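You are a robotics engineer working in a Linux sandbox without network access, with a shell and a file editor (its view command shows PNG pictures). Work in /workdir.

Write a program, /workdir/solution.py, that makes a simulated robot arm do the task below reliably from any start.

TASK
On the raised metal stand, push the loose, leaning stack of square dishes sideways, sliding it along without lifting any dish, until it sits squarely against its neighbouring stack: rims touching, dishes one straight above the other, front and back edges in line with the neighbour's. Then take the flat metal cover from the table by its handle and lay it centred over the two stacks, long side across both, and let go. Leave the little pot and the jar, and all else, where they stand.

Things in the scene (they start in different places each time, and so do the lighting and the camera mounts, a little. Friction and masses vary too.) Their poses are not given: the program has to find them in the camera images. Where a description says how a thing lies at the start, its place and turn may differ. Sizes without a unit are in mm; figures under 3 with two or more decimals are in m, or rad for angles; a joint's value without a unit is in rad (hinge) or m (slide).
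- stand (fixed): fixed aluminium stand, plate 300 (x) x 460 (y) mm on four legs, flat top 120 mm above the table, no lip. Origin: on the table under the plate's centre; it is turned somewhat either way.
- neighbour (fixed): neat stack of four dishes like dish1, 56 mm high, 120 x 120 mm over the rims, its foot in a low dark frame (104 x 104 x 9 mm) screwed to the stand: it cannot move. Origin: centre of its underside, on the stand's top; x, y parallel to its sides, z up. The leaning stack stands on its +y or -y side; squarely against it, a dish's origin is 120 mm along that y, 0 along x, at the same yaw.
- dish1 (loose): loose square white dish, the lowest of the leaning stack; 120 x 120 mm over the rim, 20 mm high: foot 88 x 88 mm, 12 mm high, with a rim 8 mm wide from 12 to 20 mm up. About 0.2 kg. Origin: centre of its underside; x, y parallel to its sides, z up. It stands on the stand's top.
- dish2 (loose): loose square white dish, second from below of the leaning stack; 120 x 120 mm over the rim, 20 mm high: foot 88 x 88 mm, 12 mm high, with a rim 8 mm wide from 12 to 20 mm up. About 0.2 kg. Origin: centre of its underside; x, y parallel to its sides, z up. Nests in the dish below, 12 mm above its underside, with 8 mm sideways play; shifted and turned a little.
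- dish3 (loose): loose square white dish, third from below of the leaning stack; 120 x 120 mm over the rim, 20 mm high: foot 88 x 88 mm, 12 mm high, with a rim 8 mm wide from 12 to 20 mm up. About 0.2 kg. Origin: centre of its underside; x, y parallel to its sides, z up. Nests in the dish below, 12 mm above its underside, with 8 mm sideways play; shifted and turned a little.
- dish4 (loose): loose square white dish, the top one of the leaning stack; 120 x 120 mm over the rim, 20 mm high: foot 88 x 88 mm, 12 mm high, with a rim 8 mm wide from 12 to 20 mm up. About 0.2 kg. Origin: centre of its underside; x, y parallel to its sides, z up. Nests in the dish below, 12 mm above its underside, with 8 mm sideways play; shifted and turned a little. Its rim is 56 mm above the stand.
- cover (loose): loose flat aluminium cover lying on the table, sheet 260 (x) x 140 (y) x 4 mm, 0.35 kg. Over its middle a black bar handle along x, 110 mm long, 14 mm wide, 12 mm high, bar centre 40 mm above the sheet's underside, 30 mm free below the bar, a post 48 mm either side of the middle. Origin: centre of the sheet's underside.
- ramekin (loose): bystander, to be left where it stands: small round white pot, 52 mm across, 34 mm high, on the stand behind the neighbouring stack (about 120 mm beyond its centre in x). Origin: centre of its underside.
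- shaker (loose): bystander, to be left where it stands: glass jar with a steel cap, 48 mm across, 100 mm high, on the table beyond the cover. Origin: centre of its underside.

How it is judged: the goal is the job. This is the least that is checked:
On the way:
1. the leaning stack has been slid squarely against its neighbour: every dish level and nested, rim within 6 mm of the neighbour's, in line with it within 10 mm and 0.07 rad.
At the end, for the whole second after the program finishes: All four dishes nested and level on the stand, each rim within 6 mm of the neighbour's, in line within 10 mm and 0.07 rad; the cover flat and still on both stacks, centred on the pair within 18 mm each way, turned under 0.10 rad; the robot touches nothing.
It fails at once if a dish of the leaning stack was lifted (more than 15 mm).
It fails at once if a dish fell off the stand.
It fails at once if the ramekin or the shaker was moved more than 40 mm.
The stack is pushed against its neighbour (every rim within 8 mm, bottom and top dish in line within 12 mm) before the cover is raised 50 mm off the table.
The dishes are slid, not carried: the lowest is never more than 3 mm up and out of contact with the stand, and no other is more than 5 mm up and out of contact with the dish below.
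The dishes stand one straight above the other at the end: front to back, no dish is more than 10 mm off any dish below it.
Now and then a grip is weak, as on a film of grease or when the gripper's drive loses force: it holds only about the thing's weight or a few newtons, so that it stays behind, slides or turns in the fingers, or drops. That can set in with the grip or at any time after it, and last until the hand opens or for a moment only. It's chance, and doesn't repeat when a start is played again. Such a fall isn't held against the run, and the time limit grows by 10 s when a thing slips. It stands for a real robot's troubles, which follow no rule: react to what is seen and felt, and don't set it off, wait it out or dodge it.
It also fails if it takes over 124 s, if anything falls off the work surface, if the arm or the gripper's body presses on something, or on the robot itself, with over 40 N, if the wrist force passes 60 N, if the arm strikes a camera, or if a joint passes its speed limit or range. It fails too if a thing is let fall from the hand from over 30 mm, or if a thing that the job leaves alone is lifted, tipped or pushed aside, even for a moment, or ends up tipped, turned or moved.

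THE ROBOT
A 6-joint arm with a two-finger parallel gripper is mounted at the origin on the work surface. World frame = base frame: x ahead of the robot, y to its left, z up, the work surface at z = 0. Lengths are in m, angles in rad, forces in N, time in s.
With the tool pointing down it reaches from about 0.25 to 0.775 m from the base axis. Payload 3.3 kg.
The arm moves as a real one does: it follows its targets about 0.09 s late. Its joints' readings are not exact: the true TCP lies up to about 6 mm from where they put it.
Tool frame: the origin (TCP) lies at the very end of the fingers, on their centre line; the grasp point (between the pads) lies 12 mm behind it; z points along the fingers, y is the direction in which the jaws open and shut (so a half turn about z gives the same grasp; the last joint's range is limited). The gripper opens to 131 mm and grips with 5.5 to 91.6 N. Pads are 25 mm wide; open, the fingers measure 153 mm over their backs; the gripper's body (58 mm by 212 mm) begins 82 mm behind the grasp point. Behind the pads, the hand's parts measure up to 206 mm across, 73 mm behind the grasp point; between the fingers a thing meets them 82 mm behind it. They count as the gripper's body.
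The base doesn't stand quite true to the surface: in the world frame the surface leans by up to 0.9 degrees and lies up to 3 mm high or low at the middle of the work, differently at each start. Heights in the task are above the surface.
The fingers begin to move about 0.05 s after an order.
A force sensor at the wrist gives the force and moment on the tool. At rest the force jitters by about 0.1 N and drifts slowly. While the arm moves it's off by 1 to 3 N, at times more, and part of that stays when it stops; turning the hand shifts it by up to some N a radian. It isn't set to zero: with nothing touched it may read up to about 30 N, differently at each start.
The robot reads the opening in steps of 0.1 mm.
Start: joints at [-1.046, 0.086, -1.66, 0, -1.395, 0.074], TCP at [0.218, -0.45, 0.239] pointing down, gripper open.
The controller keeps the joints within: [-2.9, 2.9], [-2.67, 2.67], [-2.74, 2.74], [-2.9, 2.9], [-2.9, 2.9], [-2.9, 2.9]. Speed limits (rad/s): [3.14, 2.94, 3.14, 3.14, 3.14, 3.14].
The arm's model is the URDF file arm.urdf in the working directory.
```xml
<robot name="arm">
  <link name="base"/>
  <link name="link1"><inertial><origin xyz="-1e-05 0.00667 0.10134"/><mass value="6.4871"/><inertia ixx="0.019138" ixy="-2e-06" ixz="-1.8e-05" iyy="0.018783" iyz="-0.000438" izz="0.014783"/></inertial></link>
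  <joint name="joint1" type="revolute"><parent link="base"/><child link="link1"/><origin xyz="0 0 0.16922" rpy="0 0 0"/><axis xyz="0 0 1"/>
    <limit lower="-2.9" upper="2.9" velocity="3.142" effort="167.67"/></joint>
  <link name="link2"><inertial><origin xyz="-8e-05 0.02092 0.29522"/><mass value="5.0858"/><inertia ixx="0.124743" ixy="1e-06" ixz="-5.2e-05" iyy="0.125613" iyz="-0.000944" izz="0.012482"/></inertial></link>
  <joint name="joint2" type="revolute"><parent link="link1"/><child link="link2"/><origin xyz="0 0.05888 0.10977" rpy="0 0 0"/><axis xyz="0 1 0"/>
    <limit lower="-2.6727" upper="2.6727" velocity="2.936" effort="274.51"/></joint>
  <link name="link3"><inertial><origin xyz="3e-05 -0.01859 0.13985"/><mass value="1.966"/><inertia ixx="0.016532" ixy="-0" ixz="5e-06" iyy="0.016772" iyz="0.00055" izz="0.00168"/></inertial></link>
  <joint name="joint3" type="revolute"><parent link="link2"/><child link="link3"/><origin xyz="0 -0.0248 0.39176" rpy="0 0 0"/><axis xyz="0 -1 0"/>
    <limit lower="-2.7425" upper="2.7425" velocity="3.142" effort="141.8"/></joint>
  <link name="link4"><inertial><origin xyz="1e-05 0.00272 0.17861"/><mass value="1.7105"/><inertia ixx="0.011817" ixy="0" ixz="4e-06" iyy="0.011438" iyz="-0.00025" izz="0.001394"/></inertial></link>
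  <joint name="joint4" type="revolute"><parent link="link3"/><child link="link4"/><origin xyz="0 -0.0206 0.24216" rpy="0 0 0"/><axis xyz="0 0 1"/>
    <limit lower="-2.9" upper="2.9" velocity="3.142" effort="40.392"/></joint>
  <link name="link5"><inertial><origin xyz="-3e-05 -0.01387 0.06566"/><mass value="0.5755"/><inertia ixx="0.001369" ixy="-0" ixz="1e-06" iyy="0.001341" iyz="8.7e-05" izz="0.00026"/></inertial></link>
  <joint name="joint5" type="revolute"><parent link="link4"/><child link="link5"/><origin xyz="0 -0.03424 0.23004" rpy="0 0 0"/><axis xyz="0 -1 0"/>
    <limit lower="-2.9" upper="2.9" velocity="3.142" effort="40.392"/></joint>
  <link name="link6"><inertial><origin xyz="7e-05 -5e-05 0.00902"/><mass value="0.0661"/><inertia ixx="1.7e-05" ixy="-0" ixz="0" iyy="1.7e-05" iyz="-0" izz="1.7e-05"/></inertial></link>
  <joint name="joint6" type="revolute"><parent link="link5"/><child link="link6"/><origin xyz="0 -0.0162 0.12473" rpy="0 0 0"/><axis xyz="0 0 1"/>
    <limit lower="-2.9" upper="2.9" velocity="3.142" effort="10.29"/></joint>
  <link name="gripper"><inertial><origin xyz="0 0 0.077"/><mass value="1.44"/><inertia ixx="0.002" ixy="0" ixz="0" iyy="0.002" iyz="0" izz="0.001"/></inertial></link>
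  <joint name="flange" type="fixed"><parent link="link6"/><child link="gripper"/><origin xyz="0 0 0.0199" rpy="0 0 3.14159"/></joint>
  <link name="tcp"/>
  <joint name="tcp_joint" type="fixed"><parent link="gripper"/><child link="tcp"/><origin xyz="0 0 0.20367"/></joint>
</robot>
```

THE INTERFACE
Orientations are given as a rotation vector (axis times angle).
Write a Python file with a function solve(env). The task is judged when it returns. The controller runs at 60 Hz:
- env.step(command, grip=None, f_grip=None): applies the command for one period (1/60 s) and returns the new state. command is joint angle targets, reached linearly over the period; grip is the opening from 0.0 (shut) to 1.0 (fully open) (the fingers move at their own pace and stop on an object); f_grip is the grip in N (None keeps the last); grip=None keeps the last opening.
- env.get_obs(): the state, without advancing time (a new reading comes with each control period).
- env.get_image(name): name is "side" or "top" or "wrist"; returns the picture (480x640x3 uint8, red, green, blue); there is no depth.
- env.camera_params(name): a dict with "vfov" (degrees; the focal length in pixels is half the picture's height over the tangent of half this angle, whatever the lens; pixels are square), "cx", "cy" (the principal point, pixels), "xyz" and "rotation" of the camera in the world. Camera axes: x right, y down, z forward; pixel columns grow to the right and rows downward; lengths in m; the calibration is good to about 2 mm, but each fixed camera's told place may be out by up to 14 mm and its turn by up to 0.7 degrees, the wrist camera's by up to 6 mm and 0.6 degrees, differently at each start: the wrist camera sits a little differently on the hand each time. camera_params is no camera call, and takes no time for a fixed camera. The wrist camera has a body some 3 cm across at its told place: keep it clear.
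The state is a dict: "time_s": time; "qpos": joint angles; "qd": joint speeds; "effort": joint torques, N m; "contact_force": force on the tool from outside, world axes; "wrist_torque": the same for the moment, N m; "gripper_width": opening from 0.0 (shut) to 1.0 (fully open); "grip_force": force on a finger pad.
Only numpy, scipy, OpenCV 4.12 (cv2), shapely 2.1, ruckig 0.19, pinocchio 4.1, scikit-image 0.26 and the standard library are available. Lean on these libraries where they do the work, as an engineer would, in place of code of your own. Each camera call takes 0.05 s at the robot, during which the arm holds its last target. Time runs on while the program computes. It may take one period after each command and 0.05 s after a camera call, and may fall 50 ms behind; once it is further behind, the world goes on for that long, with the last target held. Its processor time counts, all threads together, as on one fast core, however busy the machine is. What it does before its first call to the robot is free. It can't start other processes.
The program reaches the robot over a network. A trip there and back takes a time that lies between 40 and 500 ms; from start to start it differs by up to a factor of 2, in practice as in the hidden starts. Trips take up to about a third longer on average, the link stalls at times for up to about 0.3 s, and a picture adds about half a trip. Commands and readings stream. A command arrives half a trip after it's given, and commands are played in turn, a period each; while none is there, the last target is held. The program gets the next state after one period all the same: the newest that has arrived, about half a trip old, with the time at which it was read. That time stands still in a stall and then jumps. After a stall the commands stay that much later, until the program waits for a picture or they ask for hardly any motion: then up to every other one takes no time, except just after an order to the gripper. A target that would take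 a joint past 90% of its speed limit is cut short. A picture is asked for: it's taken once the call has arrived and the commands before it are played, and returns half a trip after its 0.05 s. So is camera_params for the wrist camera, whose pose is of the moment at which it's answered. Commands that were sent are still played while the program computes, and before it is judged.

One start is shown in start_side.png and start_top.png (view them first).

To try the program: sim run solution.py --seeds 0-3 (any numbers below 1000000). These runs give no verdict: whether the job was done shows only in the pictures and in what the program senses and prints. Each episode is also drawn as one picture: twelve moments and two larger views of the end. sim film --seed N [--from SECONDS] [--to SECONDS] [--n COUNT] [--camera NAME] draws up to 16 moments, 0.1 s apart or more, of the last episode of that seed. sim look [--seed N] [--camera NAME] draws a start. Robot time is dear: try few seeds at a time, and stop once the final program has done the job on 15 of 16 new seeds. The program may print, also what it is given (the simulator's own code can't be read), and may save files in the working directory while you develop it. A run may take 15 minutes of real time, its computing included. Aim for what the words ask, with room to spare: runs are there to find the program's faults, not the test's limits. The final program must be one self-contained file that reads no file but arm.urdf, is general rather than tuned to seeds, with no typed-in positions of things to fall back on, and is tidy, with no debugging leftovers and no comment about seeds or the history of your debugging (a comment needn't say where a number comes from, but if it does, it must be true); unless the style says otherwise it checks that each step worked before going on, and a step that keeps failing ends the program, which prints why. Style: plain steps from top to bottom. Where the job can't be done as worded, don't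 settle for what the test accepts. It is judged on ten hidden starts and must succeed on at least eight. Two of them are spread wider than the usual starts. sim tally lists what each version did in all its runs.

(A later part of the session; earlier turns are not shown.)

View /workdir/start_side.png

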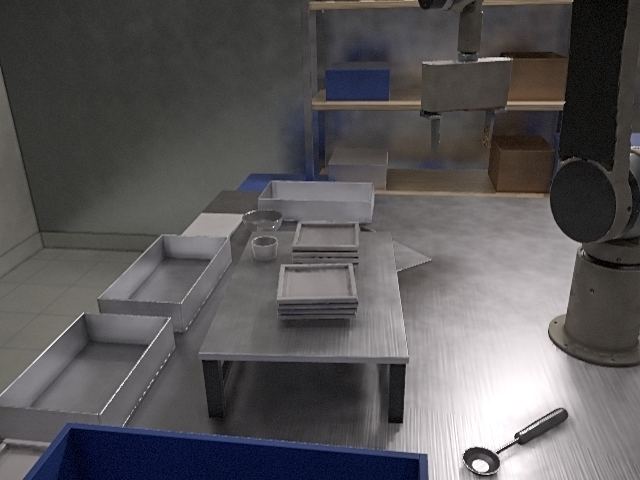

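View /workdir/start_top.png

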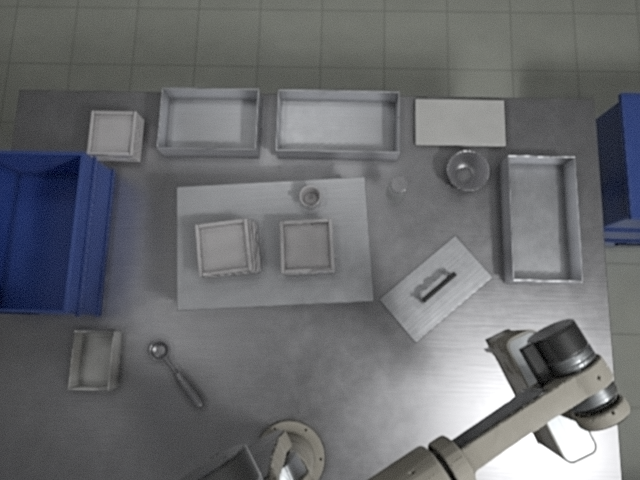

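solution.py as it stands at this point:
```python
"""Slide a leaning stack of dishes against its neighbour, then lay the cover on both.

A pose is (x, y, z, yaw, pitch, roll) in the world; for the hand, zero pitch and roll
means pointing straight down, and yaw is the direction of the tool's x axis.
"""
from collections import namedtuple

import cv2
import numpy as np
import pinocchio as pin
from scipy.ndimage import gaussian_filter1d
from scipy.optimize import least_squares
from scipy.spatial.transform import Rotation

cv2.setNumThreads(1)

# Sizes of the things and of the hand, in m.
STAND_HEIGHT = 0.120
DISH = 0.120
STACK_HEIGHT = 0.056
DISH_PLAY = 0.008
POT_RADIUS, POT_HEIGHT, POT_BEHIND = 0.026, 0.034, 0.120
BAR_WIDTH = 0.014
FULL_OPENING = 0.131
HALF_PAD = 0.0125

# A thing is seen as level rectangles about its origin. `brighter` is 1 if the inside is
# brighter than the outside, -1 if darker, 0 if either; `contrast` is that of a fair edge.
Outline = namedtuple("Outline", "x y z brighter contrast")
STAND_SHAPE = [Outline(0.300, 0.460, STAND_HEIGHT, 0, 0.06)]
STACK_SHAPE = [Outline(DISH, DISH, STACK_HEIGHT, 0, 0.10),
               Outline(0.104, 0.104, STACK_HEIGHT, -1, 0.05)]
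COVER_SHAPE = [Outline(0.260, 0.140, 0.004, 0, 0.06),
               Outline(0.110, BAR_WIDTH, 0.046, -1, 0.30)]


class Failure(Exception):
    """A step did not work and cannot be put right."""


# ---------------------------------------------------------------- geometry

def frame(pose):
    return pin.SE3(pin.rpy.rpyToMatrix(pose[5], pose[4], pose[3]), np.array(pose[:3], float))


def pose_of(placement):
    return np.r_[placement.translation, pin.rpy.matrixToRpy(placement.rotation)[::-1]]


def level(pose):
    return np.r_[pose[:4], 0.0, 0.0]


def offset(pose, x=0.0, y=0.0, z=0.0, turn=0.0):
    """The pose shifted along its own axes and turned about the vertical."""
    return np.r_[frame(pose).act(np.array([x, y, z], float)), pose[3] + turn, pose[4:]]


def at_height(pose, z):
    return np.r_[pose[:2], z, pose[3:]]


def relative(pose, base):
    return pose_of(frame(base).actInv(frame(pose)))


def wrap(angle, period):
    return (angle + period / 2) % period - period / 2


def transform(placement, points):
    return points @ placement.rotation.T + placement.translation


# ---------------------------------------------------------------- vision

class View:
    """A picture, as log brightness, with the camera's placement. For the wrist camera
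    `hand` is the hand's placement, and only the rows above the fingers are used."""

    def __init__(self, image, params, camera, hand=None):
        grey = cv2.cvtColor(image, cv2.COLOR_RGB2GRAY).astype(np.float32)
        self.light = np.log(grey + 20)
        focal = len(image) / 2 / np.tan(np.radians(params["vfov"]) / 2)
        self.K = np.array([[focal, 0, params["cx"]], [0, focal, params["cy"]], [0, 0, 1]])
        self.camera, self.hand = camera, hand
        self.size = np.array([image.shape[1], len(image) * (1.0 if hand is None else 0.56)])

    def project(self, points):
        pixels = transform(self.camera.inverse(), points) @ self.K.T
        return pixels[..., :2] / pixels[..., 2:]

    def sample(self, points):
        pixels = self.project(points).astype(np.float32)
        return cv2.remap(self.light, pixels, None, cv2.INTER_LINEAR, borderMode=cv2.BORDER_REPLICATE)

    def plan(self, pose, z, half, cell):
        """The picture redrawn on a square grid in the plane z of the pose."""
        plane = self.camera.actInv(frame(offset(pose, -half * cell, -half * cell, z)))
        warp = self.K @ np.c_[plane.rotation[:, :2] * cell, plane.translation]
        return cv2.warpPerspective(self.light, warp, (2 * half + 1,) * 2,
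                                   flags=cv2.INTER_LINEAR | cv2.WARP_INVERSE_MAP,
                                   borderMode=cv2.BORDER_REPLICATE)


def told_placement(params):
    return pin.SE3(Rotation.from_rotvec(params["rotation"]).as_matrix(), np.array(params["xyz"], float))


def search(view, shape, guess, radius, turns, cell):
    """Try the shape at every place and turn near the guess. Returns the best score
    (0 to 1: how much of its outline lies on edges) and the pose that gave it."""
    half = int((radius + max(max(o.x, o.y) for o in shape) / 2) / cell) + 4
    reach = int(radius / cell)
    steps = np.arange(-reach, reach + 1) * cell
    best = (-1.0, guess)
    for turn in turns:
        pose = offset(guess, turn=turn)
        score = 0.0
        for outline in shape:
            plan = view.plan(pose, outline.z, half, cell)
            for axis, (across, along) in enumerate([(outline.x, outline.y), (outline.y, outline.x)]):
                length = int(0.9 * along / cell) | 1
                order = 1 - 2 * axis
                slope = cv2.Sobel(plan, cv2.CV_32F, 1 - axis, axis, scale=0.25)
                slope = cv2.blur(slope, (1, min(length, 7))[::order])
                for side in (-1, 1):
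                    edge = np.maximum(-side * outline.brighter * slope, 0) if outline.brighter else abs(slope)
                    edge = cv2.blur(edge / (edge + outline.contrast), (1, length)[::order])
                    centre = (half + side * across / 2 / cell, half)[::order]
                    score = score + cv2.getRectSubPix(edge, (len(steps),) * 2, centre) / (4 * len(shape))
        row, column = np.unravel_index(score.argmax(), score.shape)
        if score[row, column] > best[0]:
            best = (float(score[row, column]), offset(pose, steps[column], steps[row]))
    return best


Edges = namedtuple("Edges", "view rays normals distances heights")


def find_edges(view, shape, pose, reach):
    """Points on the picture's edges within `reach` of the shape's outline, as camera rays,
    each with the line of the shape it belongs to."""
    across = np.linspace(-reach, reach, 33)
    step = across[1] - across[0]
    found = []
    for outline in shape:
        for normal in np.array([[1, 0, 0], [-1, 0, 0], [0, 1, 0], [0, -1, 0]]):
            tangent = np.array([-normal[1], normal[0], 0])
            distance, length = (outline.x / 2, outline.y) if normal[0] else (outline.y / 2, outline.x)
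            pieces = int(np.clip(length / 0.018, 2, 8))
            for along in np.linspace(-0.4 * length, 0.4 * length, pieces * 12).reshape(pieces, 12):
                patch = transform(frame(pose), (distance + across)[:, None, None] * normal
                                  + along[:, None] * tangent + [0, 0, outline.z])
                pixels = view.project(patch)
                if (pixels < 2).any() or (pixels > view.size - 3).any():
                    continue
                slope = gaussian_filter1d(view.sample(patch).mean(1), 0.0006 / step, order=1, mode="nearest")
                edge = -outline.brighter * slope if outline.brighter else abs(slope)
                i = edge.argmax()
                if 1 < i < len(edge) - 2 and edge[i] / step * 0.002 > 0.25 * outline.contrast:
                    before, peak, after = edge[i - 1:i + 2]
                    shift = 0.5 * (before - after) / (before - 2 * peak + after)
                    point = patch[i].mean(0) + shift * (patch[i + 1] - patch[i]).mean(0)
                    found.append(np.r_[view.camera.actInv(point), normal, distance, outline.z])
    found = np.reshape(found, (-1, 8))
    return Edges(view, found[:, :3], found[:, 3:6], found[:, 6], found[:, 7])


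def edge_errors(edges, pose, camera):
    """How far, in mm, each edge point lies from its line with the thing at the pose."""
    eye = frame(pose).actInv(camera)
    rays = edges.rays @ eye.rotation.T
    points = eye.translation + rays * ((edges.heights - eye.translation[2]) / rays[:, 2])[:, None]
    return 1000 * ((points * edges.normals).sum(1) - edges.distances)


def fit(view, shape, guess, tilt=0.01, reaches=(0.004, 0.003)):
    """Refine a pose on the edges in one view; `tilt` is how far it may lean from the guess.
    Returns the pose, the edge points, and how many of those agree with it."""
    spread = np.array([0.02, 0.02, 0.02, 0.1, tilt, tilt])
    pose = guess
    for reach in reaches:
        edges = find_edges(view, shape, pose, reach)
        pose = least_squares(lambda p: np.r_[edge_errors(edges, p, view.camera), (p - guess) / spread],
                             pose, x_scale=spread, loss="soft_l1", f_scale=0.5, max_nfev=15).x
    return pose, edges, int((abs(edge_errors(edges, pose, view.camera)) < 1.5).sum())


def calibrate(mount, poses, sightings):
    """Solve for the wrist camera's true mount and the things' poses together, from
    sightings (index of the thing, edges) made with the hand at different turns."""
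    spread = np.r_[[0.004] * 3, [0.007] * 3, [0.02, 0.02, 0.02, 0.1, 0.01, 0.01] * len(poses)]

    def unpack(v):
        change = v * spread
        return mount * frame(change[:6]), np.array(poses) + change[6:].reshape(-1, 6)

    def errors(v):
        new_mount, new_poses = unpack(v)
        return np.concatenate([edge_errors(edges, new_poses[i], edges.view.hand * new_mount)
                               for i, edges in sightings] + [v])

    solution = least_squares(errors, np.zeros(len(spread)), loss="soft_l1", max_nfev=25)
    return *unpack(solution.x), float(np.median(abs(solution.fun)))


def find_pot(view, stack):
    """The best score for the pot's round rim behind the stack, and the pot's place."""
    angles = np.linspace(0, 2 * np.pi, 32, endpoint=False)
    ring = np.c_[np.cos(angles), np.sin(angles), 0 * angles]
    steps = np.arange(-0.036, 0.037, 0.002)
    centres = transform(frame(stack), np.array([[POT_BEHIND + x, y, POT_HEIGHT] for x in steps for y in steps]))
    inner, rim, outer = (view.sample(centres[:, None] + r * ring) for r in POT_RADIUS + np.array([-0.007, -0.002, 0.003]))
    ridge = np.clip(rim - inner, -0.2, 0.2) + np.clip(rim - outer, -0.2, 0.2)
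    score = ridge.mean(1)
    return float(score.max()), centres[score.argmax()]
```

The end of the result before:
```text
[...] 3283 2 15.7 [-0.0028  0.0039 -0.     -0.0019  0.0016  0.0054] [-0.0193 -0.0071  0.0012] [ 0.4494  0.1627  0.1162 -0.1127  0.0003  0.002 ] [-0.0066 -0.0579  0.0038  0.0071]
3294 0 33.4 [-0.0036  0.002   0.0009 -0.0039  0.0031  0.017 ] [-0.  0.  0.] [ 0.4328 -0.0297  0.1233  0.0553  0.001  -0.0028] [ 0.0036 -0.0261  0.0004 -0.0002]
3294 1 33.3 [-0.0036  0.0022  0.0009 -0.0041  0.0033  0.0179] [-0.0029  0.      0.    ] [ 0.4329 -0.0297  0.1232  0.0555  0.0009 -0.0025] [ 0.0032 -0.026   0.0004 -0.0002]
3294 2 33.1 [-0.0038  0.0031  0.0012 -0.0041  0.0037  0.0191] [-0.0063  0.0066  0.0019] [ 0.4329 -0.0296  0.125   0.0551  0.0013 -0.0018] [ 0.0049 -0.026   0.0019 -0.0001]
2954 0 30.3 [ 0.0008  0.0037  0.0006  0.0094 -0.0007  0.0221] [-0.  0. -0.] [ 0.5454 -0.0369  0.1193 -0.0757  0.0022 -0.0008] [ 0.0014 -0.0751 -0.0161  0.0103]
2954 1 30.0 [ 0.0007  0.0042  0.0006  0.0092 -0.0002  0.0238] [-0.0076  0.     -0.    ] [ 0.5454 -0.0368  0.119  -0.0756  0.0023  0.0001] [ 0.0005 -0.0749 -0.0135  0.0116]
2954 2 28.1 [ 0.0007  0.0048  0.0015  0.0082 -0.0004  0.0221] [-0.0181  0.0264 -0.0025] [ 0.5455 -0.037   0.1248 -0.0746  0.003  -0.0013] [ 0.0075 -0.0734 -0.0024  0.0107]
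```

```bash
cd /workdir; cp solution.py dev/head.py; cat > dev/tail.py <<'E'


# ---------------------------------------------------------------- robot

class Robot:
    """Straight-line hand motions, force guards, the gripper and the cameras."""

    DOWN = pin.SE3(np.diag([1.0, -1.0, -1.0]), np.zeros(3))

    def __init__(self, env):
        self.env = env
        self.model = pin.buildModelFromUrdf("arm.urdf")
        self.data = self.model.createData()
        self.tcp = self.model.getFrameId("tcp")
        self.state = env.get_obs()
        self.joints = np.array(self.state["qpos"])
        self.pose = pose_of(self.hand(self.joints))
        self.rest_force = np.array(self.state["contact_force"])
        self.wrist_params = env.camera_params("wrist")
        self.mount = self.hand(self.joints).actInv(told_placement(self.wrist_params))

    def hand(self, joints=None):
        """The hand's placement at the given joint angles, or else at the measured ones."""
        joints = np.array(self.state["qpos"]) if joints is None else joints
        pin.framesForwardKinematics(self.model, self.data, joints)
        return self.data.oMf[self.tcp] * self.DOWN

    def force(self):
        return self.state["contact_force"] - self.rest_force

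    def opening(self):
        return self.state["gripper_width"] * FULL_OPENING

    def command(self, pose):
        goal = frame(pose)
        for _ in range(3):
            hand = self.hand(self.joints)
            error = np.r_[goal.translation - hand.translation, pin.log3(goal.rotation @ hand.rotation.T)]
            jacobian = pin.computeFrameJacobian(self.model, self.data, self.joints, self.tcp,
                                                pin.LOCAL_WORLD_ALIGNED)
            self.joints = self.joints + np.linalg.solve(jacobian, error)
        if abs(error).max() > 0.001 or (abs(self.joints) > self.model.upperPositionLimit - 0.02).any():
            raise Failure(f"the hand cannot reach {np.round(pose, 3)}")
        self.pose = np.array(pose)
        self.wait(1)

    def wait(self, periods):
        for _ in range(periods):
            self.state = self.env.step(self.joints)

    def settle(self):
        """Wait until the readings show the arm at rest on its target."""
        for _ in range(90):
            if abs(self.state["qpos"] - self.joints).max() < 0.004 and abs(self.state["qd"]).max() < 0.015:
                break
            self.wait(1)

    def zero_force(self):
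        self.settle()
        readings = []
        for _ in range(6):
            self.wait(1)
            readings.append(self.state["contact_force"])
        self.rest_force = np.mean(readings, axis=0)

    def either_way(self, pose):
        """The pose or its half turn, whichever is nearer and within the last joint's range."""
        yaws = pose[3] + np.pi * np.arange(-3, 4)
        yaws = yaws[abs(yaws - np.arctan2(pose[1], pose[0])) < 2.55]
        yaw = yaws[abs(yaws - self.pose[3]).argmin()]
        return np.r_[pose[:3], yaw, pose[4:] * np.cos(yaw - pose[3])]

    def move(self, goal, speed=0.25, stop=None):
        """Move in a straight line at about this mean speed. Returns False if `stop` cut it short."""
        start, change = self.pose, goal - self.pose
        swing = np.arctan2(goal[1], goal[0]) - np.arctan2(start[1], start[0])
        distance = np.linalg.norm(change[:3])
        seconds = max(distance / speed, 2 * np.sqrt(distance), abs(swing) / 0.9,
                      abs(change[3] - swing) / 1.1, abs(change[4:]).max() / 0.6, 0.2)
        for s in np.linspace(0, 1, int(seconds * 60) + 1)[1:]:
            self.command(start + change * s * s * (3 - 2 * s))
            if stop and stop():
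                return False
        return True

    def ease_off(self):
        """Bring the target back to where the hand was felt to be."""
        self.move(np.r_[self.hand().translation, self.pose[3:]])

    def guarded(self, goal, speed, limit):
        """A move that should meet less than `limit` newtons. Returns False if it met more."""
        def blocked():
            return np.linalg.norm(self.force()) > limit

        if self.move(goal, speed, blocked):
            return True
        self.ease_off()
        return False

    def feel(self, goal, force, speed=0.005, lead=0.003):
        """Creep on until something resists with this force. The target never leads the readings
        by more than `lead`, which bounds the force when the link stalls. Returns the place
        of the contact, or None if there was none."""
        distance = np.linalg.norm(goal[:3] - self.pose[:3])
        direction = (goal[:3] - self.pose[:3]) / distance
        for _ in range(int(60 * (2 * distance / speed + 1))):
            place = self.hand().translation
            if -self.force() @ direction > force:
                self.ease_off()
                return place
            if (self.pose[:3] - place) @ direction < lead and (goal[:3] - self.pose[:3]) @ direction > 0:
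                self.command(self.pose + np.r_[direction * speed / 60, 0, 0, 0])
            else:
                self.wait(1)
        return None

    def order_jaws(self, opening, force=None):
        self.state = self.env.step(self.joints, grip=opening / FULL_OPENING, f_grip=force)

    def open_jaws(self, opening):
        self.order_jaws(opening, 30)
        for _ in range(180):
            if abs(self.opening() - opening) < 0.002:
                return
            self.wait(1)
        raise Failure("the jaws do not open")

    def close_jaws(self, force):
        """Close until the jaws have moved and stopped. Returns the opening."""
        self.order_jaws(0.0, force)
        history = [self.opening()]
        while len(history) < 180:
            time = self.state["time_s"]
            self.wait(1)
            if self.state["time_s"] > time:
                history.append(self.opening())
            if len(history) > 12 and history[0] - history[-1] > 0.001 and history[-12] - history[-1] < 0.00025:
                break
        return self.opening()

    def top_view(self):
        self.settle()
        params = self.env.camera_params("top")
        return View(self.env.get_image("top"), params, told_placement(params))

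    def wrist_view(self):
        self.settle()
        image = self.env.get_image("wrist")
        self.wait(1)
        return View(image, self.wrist_params, self.hand() * self.mount, self.hand())

    def look_at(self, pose, height):
        """A wrist picture with the camera this high above the pose."""
        camera = self.mount.translation
        self.move(offset(level(pose), x=0.01 - camera[0], z=height - camera[2]))
        return self.wrist_view()


# ---------------------------------------------------------------- finding the things

def survey(robot):
    """Rough poses of the stand, the neighbour, the leaning stack and the cover, from above."""
    view = robot.top_view()
    score, stand = search(view, STAND_SHAPE, MID_REACH, 0.35, np.arange(-0.6, 0.6, 0.025), 0.004)
    if score < 0.35:
        raise Failure("the stand is not to be seen")
    stacks = []
    for side in (-1, 1):
        score, stack = search(view, STACK_SHAPE, offset(stand, y=side * 0.1, z=STAND_HEIGHT), 0.075,
                              np.arange(-0.35, 0.36, 0.035), 0.002)
        if score < 0.35:
            raise Failure("there are not two stacks to be seen on the stand")
        stacks.append(stack)
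    loose, neighbour = sorted(stacks, key=lambda s: pot_score(view, np.r_[s[:3], stand[3:]]))
    score, cover = search(view, COVER_SHAPE, MID_REACH, 0.55, np.arange(0, np.pi, 0.04), 0.004)
    if score < 0.35:
        raise Failure("the cover is not to be seen")
    return stand, neighbour, loose, cover


def sight_stack(view, guess, radius=0.035, turn=0.1):
    """The pose of a stack's top dish (brought down to the stand's top), and its edges."""
    _, pose = search(view, STACK_SHAPE, guess, radius, np.arange(-turn, turn + 0.01, 0.02), 0.0012)
    pose, edges, agreeing = fit(view, STACK_SHAPE, pose)
    if agreeing < 26:
        raise Failure("the wrist camera cannot make out a stack's rim")
    return pose, edges


def measure_stacks(robot, neighbour, loose):
    """Look with the hand at three turns, which gives both stacks and the camera's true mount."""
    view = robot.look_at(offset(neighbour, z=STACK_HEIGHT, turn=-np.pi / 2), 0.28)
    sightings = [(0, sight_stack(view, neighbour, 0.045)[1])]
    view = robot.look_at(offset(np.r_[(neighbour + loose)[:3] / 2, neighbour[3:]], z=STACK_HEIGHT), 0.33)
    (neighbour, first), (loose, second) = sight_stack(view, neighbour, 0.045), sight_stack(view, loose, 0.045)
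    view = robot.look_at(offset(level(neighbour), z=STACK_HEIGHT, turn=np.pi / 2), 0.28)
    sightings += [(0, first), (1, second), (0, sight_stack(view, neighbour)[1])]
    robot.mount, (neighbour, loose), misfit = calibrate(robot.mount, [neighbour, loose], sightings)
    if misfit > 1.5:
        raise Failure("the wrist pictures of the stacks do not agree")
    return level(neighbour), level(loose)


# ---------------------------------------------------------------- the dishes

def lower_beside(robot, pose, opening, speed=0.06):
    """Pass over the dishes, then lower the fingers to the pose."""
    pose = robot.either_way(pose)
    robot.order_jaws(opening, 30)
    robot.move(offset(pose, z=STACK_HEIGHT + 0.008))
    robot.open_jaws(opening)
    robot.zero_force()
    if not robot.guarded(pose, speed, 7):
        rise_clear(robot)
        raise Failure("the fingers met something on the way down beside the dishes")


def rise_clear(robot):
    robot.move(offset(robot.pose, z=STACK_HEIGHT + 0.010))


def pusher(slot, away, distance, along=0.0):
    """The hand's pose with both fingers' sides against a dish that is `distance` from the slot
    in the direction `away` (an angle from the slot's x axis) and `along` to the left of that."""
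    return offset(offset(slot, turn=away), distance + DISH / 2 + HALF_PAD, along, FINGER_CLEARANCE)


def back_off(robot, slot, away):
    robot.move(robot.pose + (pusher(slot, away, 0.005) - pusher(slot, away, 0.0)))
    rise_clear(robot)


def touch_stand(robot, start):
    """Lower the fingers to `start` and on to the stand. Returns how much higher it is than seen."""
    lower_beside(robot, offset(start, z=0.004), PUSH_OPENING)
    robot.zero_force()
    place = robot.feel(offset(robot.pose, z=-0.026), 3)
    if place is None:
        raise Failure("the stand's top is not where it was seen")
    return place[2] - (start[2] - FINGER_CLEARANCE)


def press_home(robot, slot, away, along=0.0):
    """Push until the dishes stop between the fingers and the neighbour.
    Returns how far short of the slot that was."""
    robot.zero_force()
    if robot.guarded(robot.either_way(pusher(slot, away, 0.006, along)), 0.035, 20):
        place = robot.feel(robot.either_way(pusher(slot, away, -0.010, along)), 14)
    else:
        place = robot.hand().translation
    back_off(robot, slot, away)
    if place is None:
        raise Failure("the dishes never met the neighbour")
    return frame(pusher(slot, away, 0.0)).actInv(place)[0]


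def straighten(robot, slot, out_of_line):
    """Bring the dishes one above the other and in line with the slot. Returns their joint width."""
    # The jaws open only 11 mm wider than a dish, so first even the stack up from both sides.
    first = 0.0 if out_of_line > 0 else np.pi
    for away, start, end in [(first, abs(out_of_line), -0.009), (first + np.pi, 0.009, 0.002)]:
        lower_beside(robot, pusher(slot, away, start + LEAN_ROOM), NUDGE_OPENING)
        if not robot.guarded(robot.either_way(pusher(slot, away, end)), 0.03, 20):
            raise Failure("the dishes will not slide into line")
        back_off(robot, slot, away)
    lower_beside(robot, offset(slot, z=FINGER_CLEARANCE, turn=np.pi / 2), FULL_OPENING, speed=0.025)
    for _ in range(3):
        width = robot.close_jaws(20)
        robot.open_jaws(FULL_OPENING)
        if width < DISH + 0.002:
            break
    rise_clear(robot)
    return width


def square_up(robot, neighbour, loose):
    """Slide the leaning stack into the slot beside the neighbour. Returns the pose midway between them."""
    side = np.sign(relative(loose, neighbour)[1])
    away = side * np.pi / 2
    slot = offset(neighbour, y=side * DISH)
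    x, y = relative(loose, slot)[:2]

    start = pusher(slot, away, side * y + LEAN_ROOM + 0.008, -side * x)
    rise = touch_stand(robot, start)
    robot.mount.translation += np.array([0.0, 0.0, rise])
    neighbour, slot, start = (offset(p, z=rise) for p in (neighbour, slot, start))
    robot.move(robot.either_way(start))
    short = press_home(robot, slot, away, -side * x)
    print(f"pushed to {1000 * short:.1f} mm from the neighbour")
    if abs(short) > 0.012:
        raise Failure("the stack stopped short of its neighbour")

    middle = offset(neighbour, y=side * DISH / 2)
    for _ in range(2):
        width = straighten(robot, slot, x)
        lower_beside(robot, pusher(slot, away, 0.014), PUSH_OPENING)
        short = press_home(robot, slot, away)
        view = robot.look_at(offset(middle, z=STACK_HEIGHT), 0.28)
        seen = [level(sight_stack(view, pose, radius)[0]) for pose, radius in [(neighbour, 0.01), (slot, 0.025)]]
        x, y, _, turn = relative(seen[1], seen[0])[:4]
        gap = side * y - DISH
        print(f"stack {1000 * width:.1f} mm wide, pressed to {1000 * short:.1f} mm; top dish: "
              f"gap {1000 * gap:.1f} mm, out of line {1000 * x:.1f} mm, turned {turn:.3f} rad")
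        if width < DISH + 0.004 and short < 0.005 and gap < 0.003 and abs(x) < 0.005 and abs(turn) < 0.035:
            return middle
        slot = offset(slot, x=-np.clip(x, -0.005, 0.005))
    raise Failure("the stack will not sit squarely against its neighbour")


# ---------------------------------------------------------------- the cover

def sight_cover(view, guesses, radius, turn):
    """The cover's pose near the best of the guesses, or None if it cannot be made out."""
    turns = np.arange(-turn, turn + 0.01, 0.03)
    _, pose = max((search(view, COVER_SHAPE, guess, radius, turns, 0.002) for guess in guesses),
                  key=lambda found: found[0])
    pose, edges, agreeing = fit(view, COVER_SHAPE, pose, tilt=0.1, reaches=(0.006, 0.004, 0.003))
    return pose if agreeing >= max(14, 0.7 * len(edges.rays)) else None


def look_for_cover(robot, guess):
    guess = robot.either_way(guess)
    view = robot.look_at(guess, 0.43)
    return sight_cover(view, [guess], 0.05, 0.12)


def find_fallen_cover(robot, home):
    """Clear the top camera's view, then try the table, the stand and the stacks as resting places."""
    robot.move(at_height(level(robot.pose), CARRY_HEIGHT + 0.03))
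    robot.move(at_height(home, CARRY_HEIGHT + 0.03))
    view = robot.top_view()
    found = [search(view, COVER_SHAPE, at_height(MID_REACH, z), 0.55, np.arange(0, np.pi, 0.06), 0.005)
             for z in (0.0, STAND_HEIGHT, STAND_HEIGHT + STACK_HEIGHT)]
    return max(found, key=lambda f: f[0])[1]


def room_beside_stand(stand, pose, length, width):
    """How far a rectangle at the pose stays off the stand's end."""
    corners = np.array([[x * length / 2, y * width / 2, 0] for x in (-1, 1) for y in (-1, 1)])
    return abs(transform(frame(stand).actInv(frame(pose)), corners)[:, 1]).min() - STAND_SHAPE[0].y / 2


def pick_up(robot, cover, stand):
    """Grip the handle and raise the cover. Returns the grip's height over the sheet's underside,
    or None if the cover did not come along."""
    on_table = cover[2] < STAND_HEIGHT / 2
    # A deep grip is safer, but the hand's body must pass over the stand if it overhangs it.
    grip_height = 0.032 if on_table and room_beside_stand(stand, cover, *HAND_BODY) < 0.012 else 0.018
    grip = robot.either_way(offset(cover, z=grip_height))
    robot.order_jaws(HANDLE_OPENING, 30)
    robot.move(offset(grip, z=0.05))
    robot.open_jaws(HANDLE_OPENING)
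    robot.zero_force()
    if not robot.guarded(grip, 0.04, 10):
        return None
    robot.settle()
    if abs(robot.close_jaws(60) - BAR_WIDTH) > 0.004:
        return None
    path = []
    room = room_beside_stand(stand, cover, *COVER_SHAPE[0][:2])
    if on_table and room < 0.02:
        outward = frame(stand).rotation[:, 1] * np.sign(relative(cover, stand)[1])
        path.append(grip + np.r_[outward * (0.02 - room) + [0, 0, 0.015], 0, 0, 0])
    path.append(at_height(level(path[-1] if path else grip), CARRY_HEIGHT))
    return grip_height if carry(robot, path) else None


def carry(robot, path):
    """Follow the path with the cover. Returns False once the jaws shut on nothing."""
    return all(robot.move(pose, 0.2, lambda: robot.opening() < BAR_WIDTH / 2) for pose in path)


def lay_down(robot, target, grip_height):
    """Take the cover over the target, see how it hangs in the hand, and lower it until it rests."""
    if not carry(robot, [robot.either_way(at_height(target, CARRY_HEIGHT))]):
        return False
    target = robot.either_way(target)
    view = robot.wrist_view()
    hand = pose_of(view.hand)
    guesses = [offset(hand + [0, 0, 0, 0, pitch, 0], z=-grip_height - slip)
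               for pitch in (0.0, -0.2, 0.2) for slip in (0.0, 0.012, 0.024)]
    cover = sight_cover(view, guesses, 0.02, 0.0)
    if robot.opening() < BAR_WIDTH / 2:
        return False
    held = relative(guesses[0] if cover is None else cover, hand)
    print("cover in the hand:", np.round(held, 3))
    rest = pose_of(frame(target) * frame(held).inverse())
    rest[3] = target[3] + wrap(rest[3] - target[3], 2 * np.pi)
    robot.zero_force()
    if robot.guarded(offset(rest, z=0.008), 0.04, 12):
        if robot.feel(offset(rest, z=-0.025), 7) is None and robot.opening() > BAR_WIDTH / 2:
            raise Failure("the cover never came to rest on the stacks")
    return True


def let_go(robot):
    robot.open_jaws(HANDLE_OPENING)
    robot.move(offset(robot.pose, z=0.06))


def cover_stacks(robot, cover, middle, stand, home):
    target = offset(middle, z=STACK_HEIGHT, turn=np.pi / 2)
    guess = cover
    for _ in range(6):
        cover = look_for_cover(robot, guess)
        if cover is None:
            print("the cover is not where it was expected")
            guess = find_fallen_cover(robot, home)
            continue
        error = relative(cover, target)
        if abs(error[:2]).max() < 0.008 and abs(error[2]) < 0.012 and abs(wrap(error[3], np.pi)) < 0.04 \
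                and abs(error[4:]).max() < 0.06:
            print(f"cover laid: off centre by {np.round(1000 * error[:2], 1)} mm, "
                  f"turned {wrap(error[3], np.pi):.3f} rad")
            return
        grip_height = pick_up(robot, cover, stand)
        if grip_height is None:
            print("the cover did not come along")
            guess = cover
        elif lay_down(robot, target, grip_height):
            guess = target
        else:
            print("the cover slipped out of the hand")
            guess = None
        let_go(robot)
        if guess is None:
            guess = find_fallen_cover(robot, home)
    raise Failure("the cover could not be laid on the stacks")


def solve(env):
    robot = Robot(env)
    home = level(robot.pose)
    try:
        stand, rough_neighbour, loose, cover = survey(robot)
        neighbour, loose = measure_stacks(robot, rough_neighbour, loose)
        stand[:2] += neighbour[:2] - rough_neighbour[:2]
        middle = square_up(robot, neighbour, loose)
        cover_stacks(robot, cover, middle, stand, home)
    except Failure as failure:
        print("stopped:", failure)
    robot.settle()
E
python3 - <<'E'
h=open('dev/head.py').read()
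h=h.replace("HALF_PAD = 0.0125\n","""HALF_PAD = 0.0125
HAND_BODY = (0.058, 0.212)

MID_REACH = np.array([0.5, 0.0, 0.0, 0.0, 0.0, 0.0])  # searches spread from here over the arm's reach
FINGER_CLEARANCE = 0.008           # fingertips over the stand: the pads then span all four rims
LEAN_ROOM = 3 * DISH_PLAY + 0.004  # how far a lower dish may stick out beyond the top one
PUSH_OPENING, NUDGE_OPENING, HANDLE_OPENING = 0.060, 0.050, 0.050
CARRY_HEIGHT = 0.245
""")
h=h.replace('''def find_pot(view, stack):
    """The best score for the pot's round rim behind the stack, and the pot's place."""''','''def pot_score(view, stack):
    """How clearly the pot's bright round rim shows behind the stack."""''').replace('''    score = ridge.mean(1)
    return float(score.max()), centres[score.argmax()]''','''    return ridge.mean(1).max()''')
open('solution.py','w').write(h+open('dev/tail.py').read())
E
cat > dev/dbg.py <<'E'

# ---- development wrapper
import pickle as _p
_solve=solve; _LOG=[]; _V=[]; _EV=[]
def _wrap(name):
    f=globals()[name]
    def g(*a,**k):
        t=_LOG[-1][0] if _LOG else 0
        r=f(*a,**k); _EV.append((name,t,_LOG[-1][0] if _LOG else 0))
        if name in('measure_stacks','touch_stand','look_for_cover','find_fallen_cover','pick_up','lay_down','straighten','square_up'):
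            print(f'   [{_LOG[-1][0]:.1f}] {name}',None if r is None else np.round(np.array(r,float),4).tolist())
        return r
    globals()[name]=g
for _n in 'survey measure_stacks touch_stand press_home straighten square_up look_for_cover find_fallen_cover pick_up lay_down lower_beside'.split(): _wrap(_n)
_w=Robot.wait
def _wait(s,n):
    for _ in range(n):
        _w(s,1); _LOG.append(np.r_[s.state['time_s'],s.pose[:4],s.hand().translation,s.force(),s.opening(),s.state['grip_force']])
Robot.wait=_wait
_vi=View.__init__
def _vinit(s,image,params,camera,hand=None):
    _vi(s,image,params,camera,hand); _V.append((_LOG[-1][0] if _LOG else 0,image,params,camera.homogeneous,None if hand is None else hand.homogeneous))
View.__init__=_vinit
def solve(env):
    k='%.5f'%env.camera_params('top')['xyz'][0]; print('key',k)
    try: _solve(env)
    finally: _p.dump(dict(log=np.array(_LOG),views=_V,ev=_EV),open(f'data/r_{k}.pkl','wb'))
E
cat > run.sh <<'E'
cat solution.py dev/dbg.py > dev/run.py; sim run dev/run.py --seeds $1 | grep -v drawn; ls -t pics | head -1
E
sh run.sh 0
```

```text
seed 0: ran (63.44 s, 0.47 s of it while the program computed)
  peaks (forces smoothed over 0.04 s; joint_speed as a share of its limit): {'wrist_N': 18.62, 'joint_speed': 0.54}
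  printed:
    key 0.33075
       [9.0] measure_stacks [[0.4281, 0.0311, 0.1218, -0.1188, 0.0, 0.0], [0.4457, 0.2032, 0.126, -0.2402, 0.0, 0.0]]
       [14.7] touch_stand 0.0034
    pushed to 0.0 mm from the neighbour
       [36.8] straighten 0.1198
    stack 119.8 mm wide, pressed to -0.0 mm; top dish: gap -0.2 mm, out of line -0.1 mm, turned -0.005 rad
       [45.0] square_up [0.4353, 0.0907, 0.1252, -0.1188, 0.0, 0.0]
       [47.9] look_for_cover [0.3979, -0.3977, 0.0017, 0.1942, 0.0031, 0.0204]
       [52.6] pick_up 0.018
    cover in the hand: [ 0.    -0.    -0.018  0.     0.    -0.   ]
       [59.2] lay_down 1.0
       [61.9] look_for_cover [0.4337, 0.0903, 0.1779, 1.4528, 0.0093, 0.0098]
    cover laid: off centre by [-0.6  1.5] mm, turned 0.001 rad
1 run
film_16_0.png
```

View /workdir/pics/film_16_0.png

```bash
cd /workdir; cat > dev/plot.py <<'E'
import sys,pickle,numpy as np,cv2
def load(k): return pickle.load(open(f'data/r_{k}.pkl','rb'))
if __name__=='__main__':
    D=load(sys.argv[1]);L=D['log'];t=L[:,0];t0,t1=(float(sys.argv[2]),float(sys.argv[3])) if len(sys.argv)>2 else (0,t[-1])
    W=1800;im=np.full((1000,W,3),255,np.uint8)
    def pl(y,lo,hi,row,col):
        cv2.polylines(im,[np.c_[(t-t0)/(t1-t0)*W,250*(row+1)-(y-lo)/(hi-lo)*250].astype(np.int32)],False,col,1);cv2.putText(im,f'{lo}..{hi}',(5,250*row+15),0,.5,(0,0,0));cv2.line(im,(0,250*row),(W,250*row),(0,0,0))
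    for s in np.arange(np.ceil(t0),t1,2):
        x=int((s-t0)/(t1-t0)*W);cv2.line(im,(x,0),(x,1000),(225,)*3);cv2.putText(im,str(int(s)),(x,995),0,.4,(0,0,0))
    for i,c in enumerate([(0,0,255),(0,160,0),(255,0,0)]):pl(L[:,8+i],-25,25,0,c)
    pl(L[:,7],0,.35,1,(255,0,0));pl(L[:,11],0,.14,2,(0,0,0));pl(L[:,12],0,80,3,(0,0,0))
    cv2.imwrite('m.png',im)
    V=D['views'];I=[v[1][:,:,::-1] for v in V];I+=[I[0]*0]*(-len(I)%4)
    cv2.imwrite('m2.png',np.vstack([np.hstack(I[i:i+4]) for i in range(0,len(I),4)]))
E
python3 dev/plot.py 0.33075
```

View /workdir/m.png

View /workdir/m2.png

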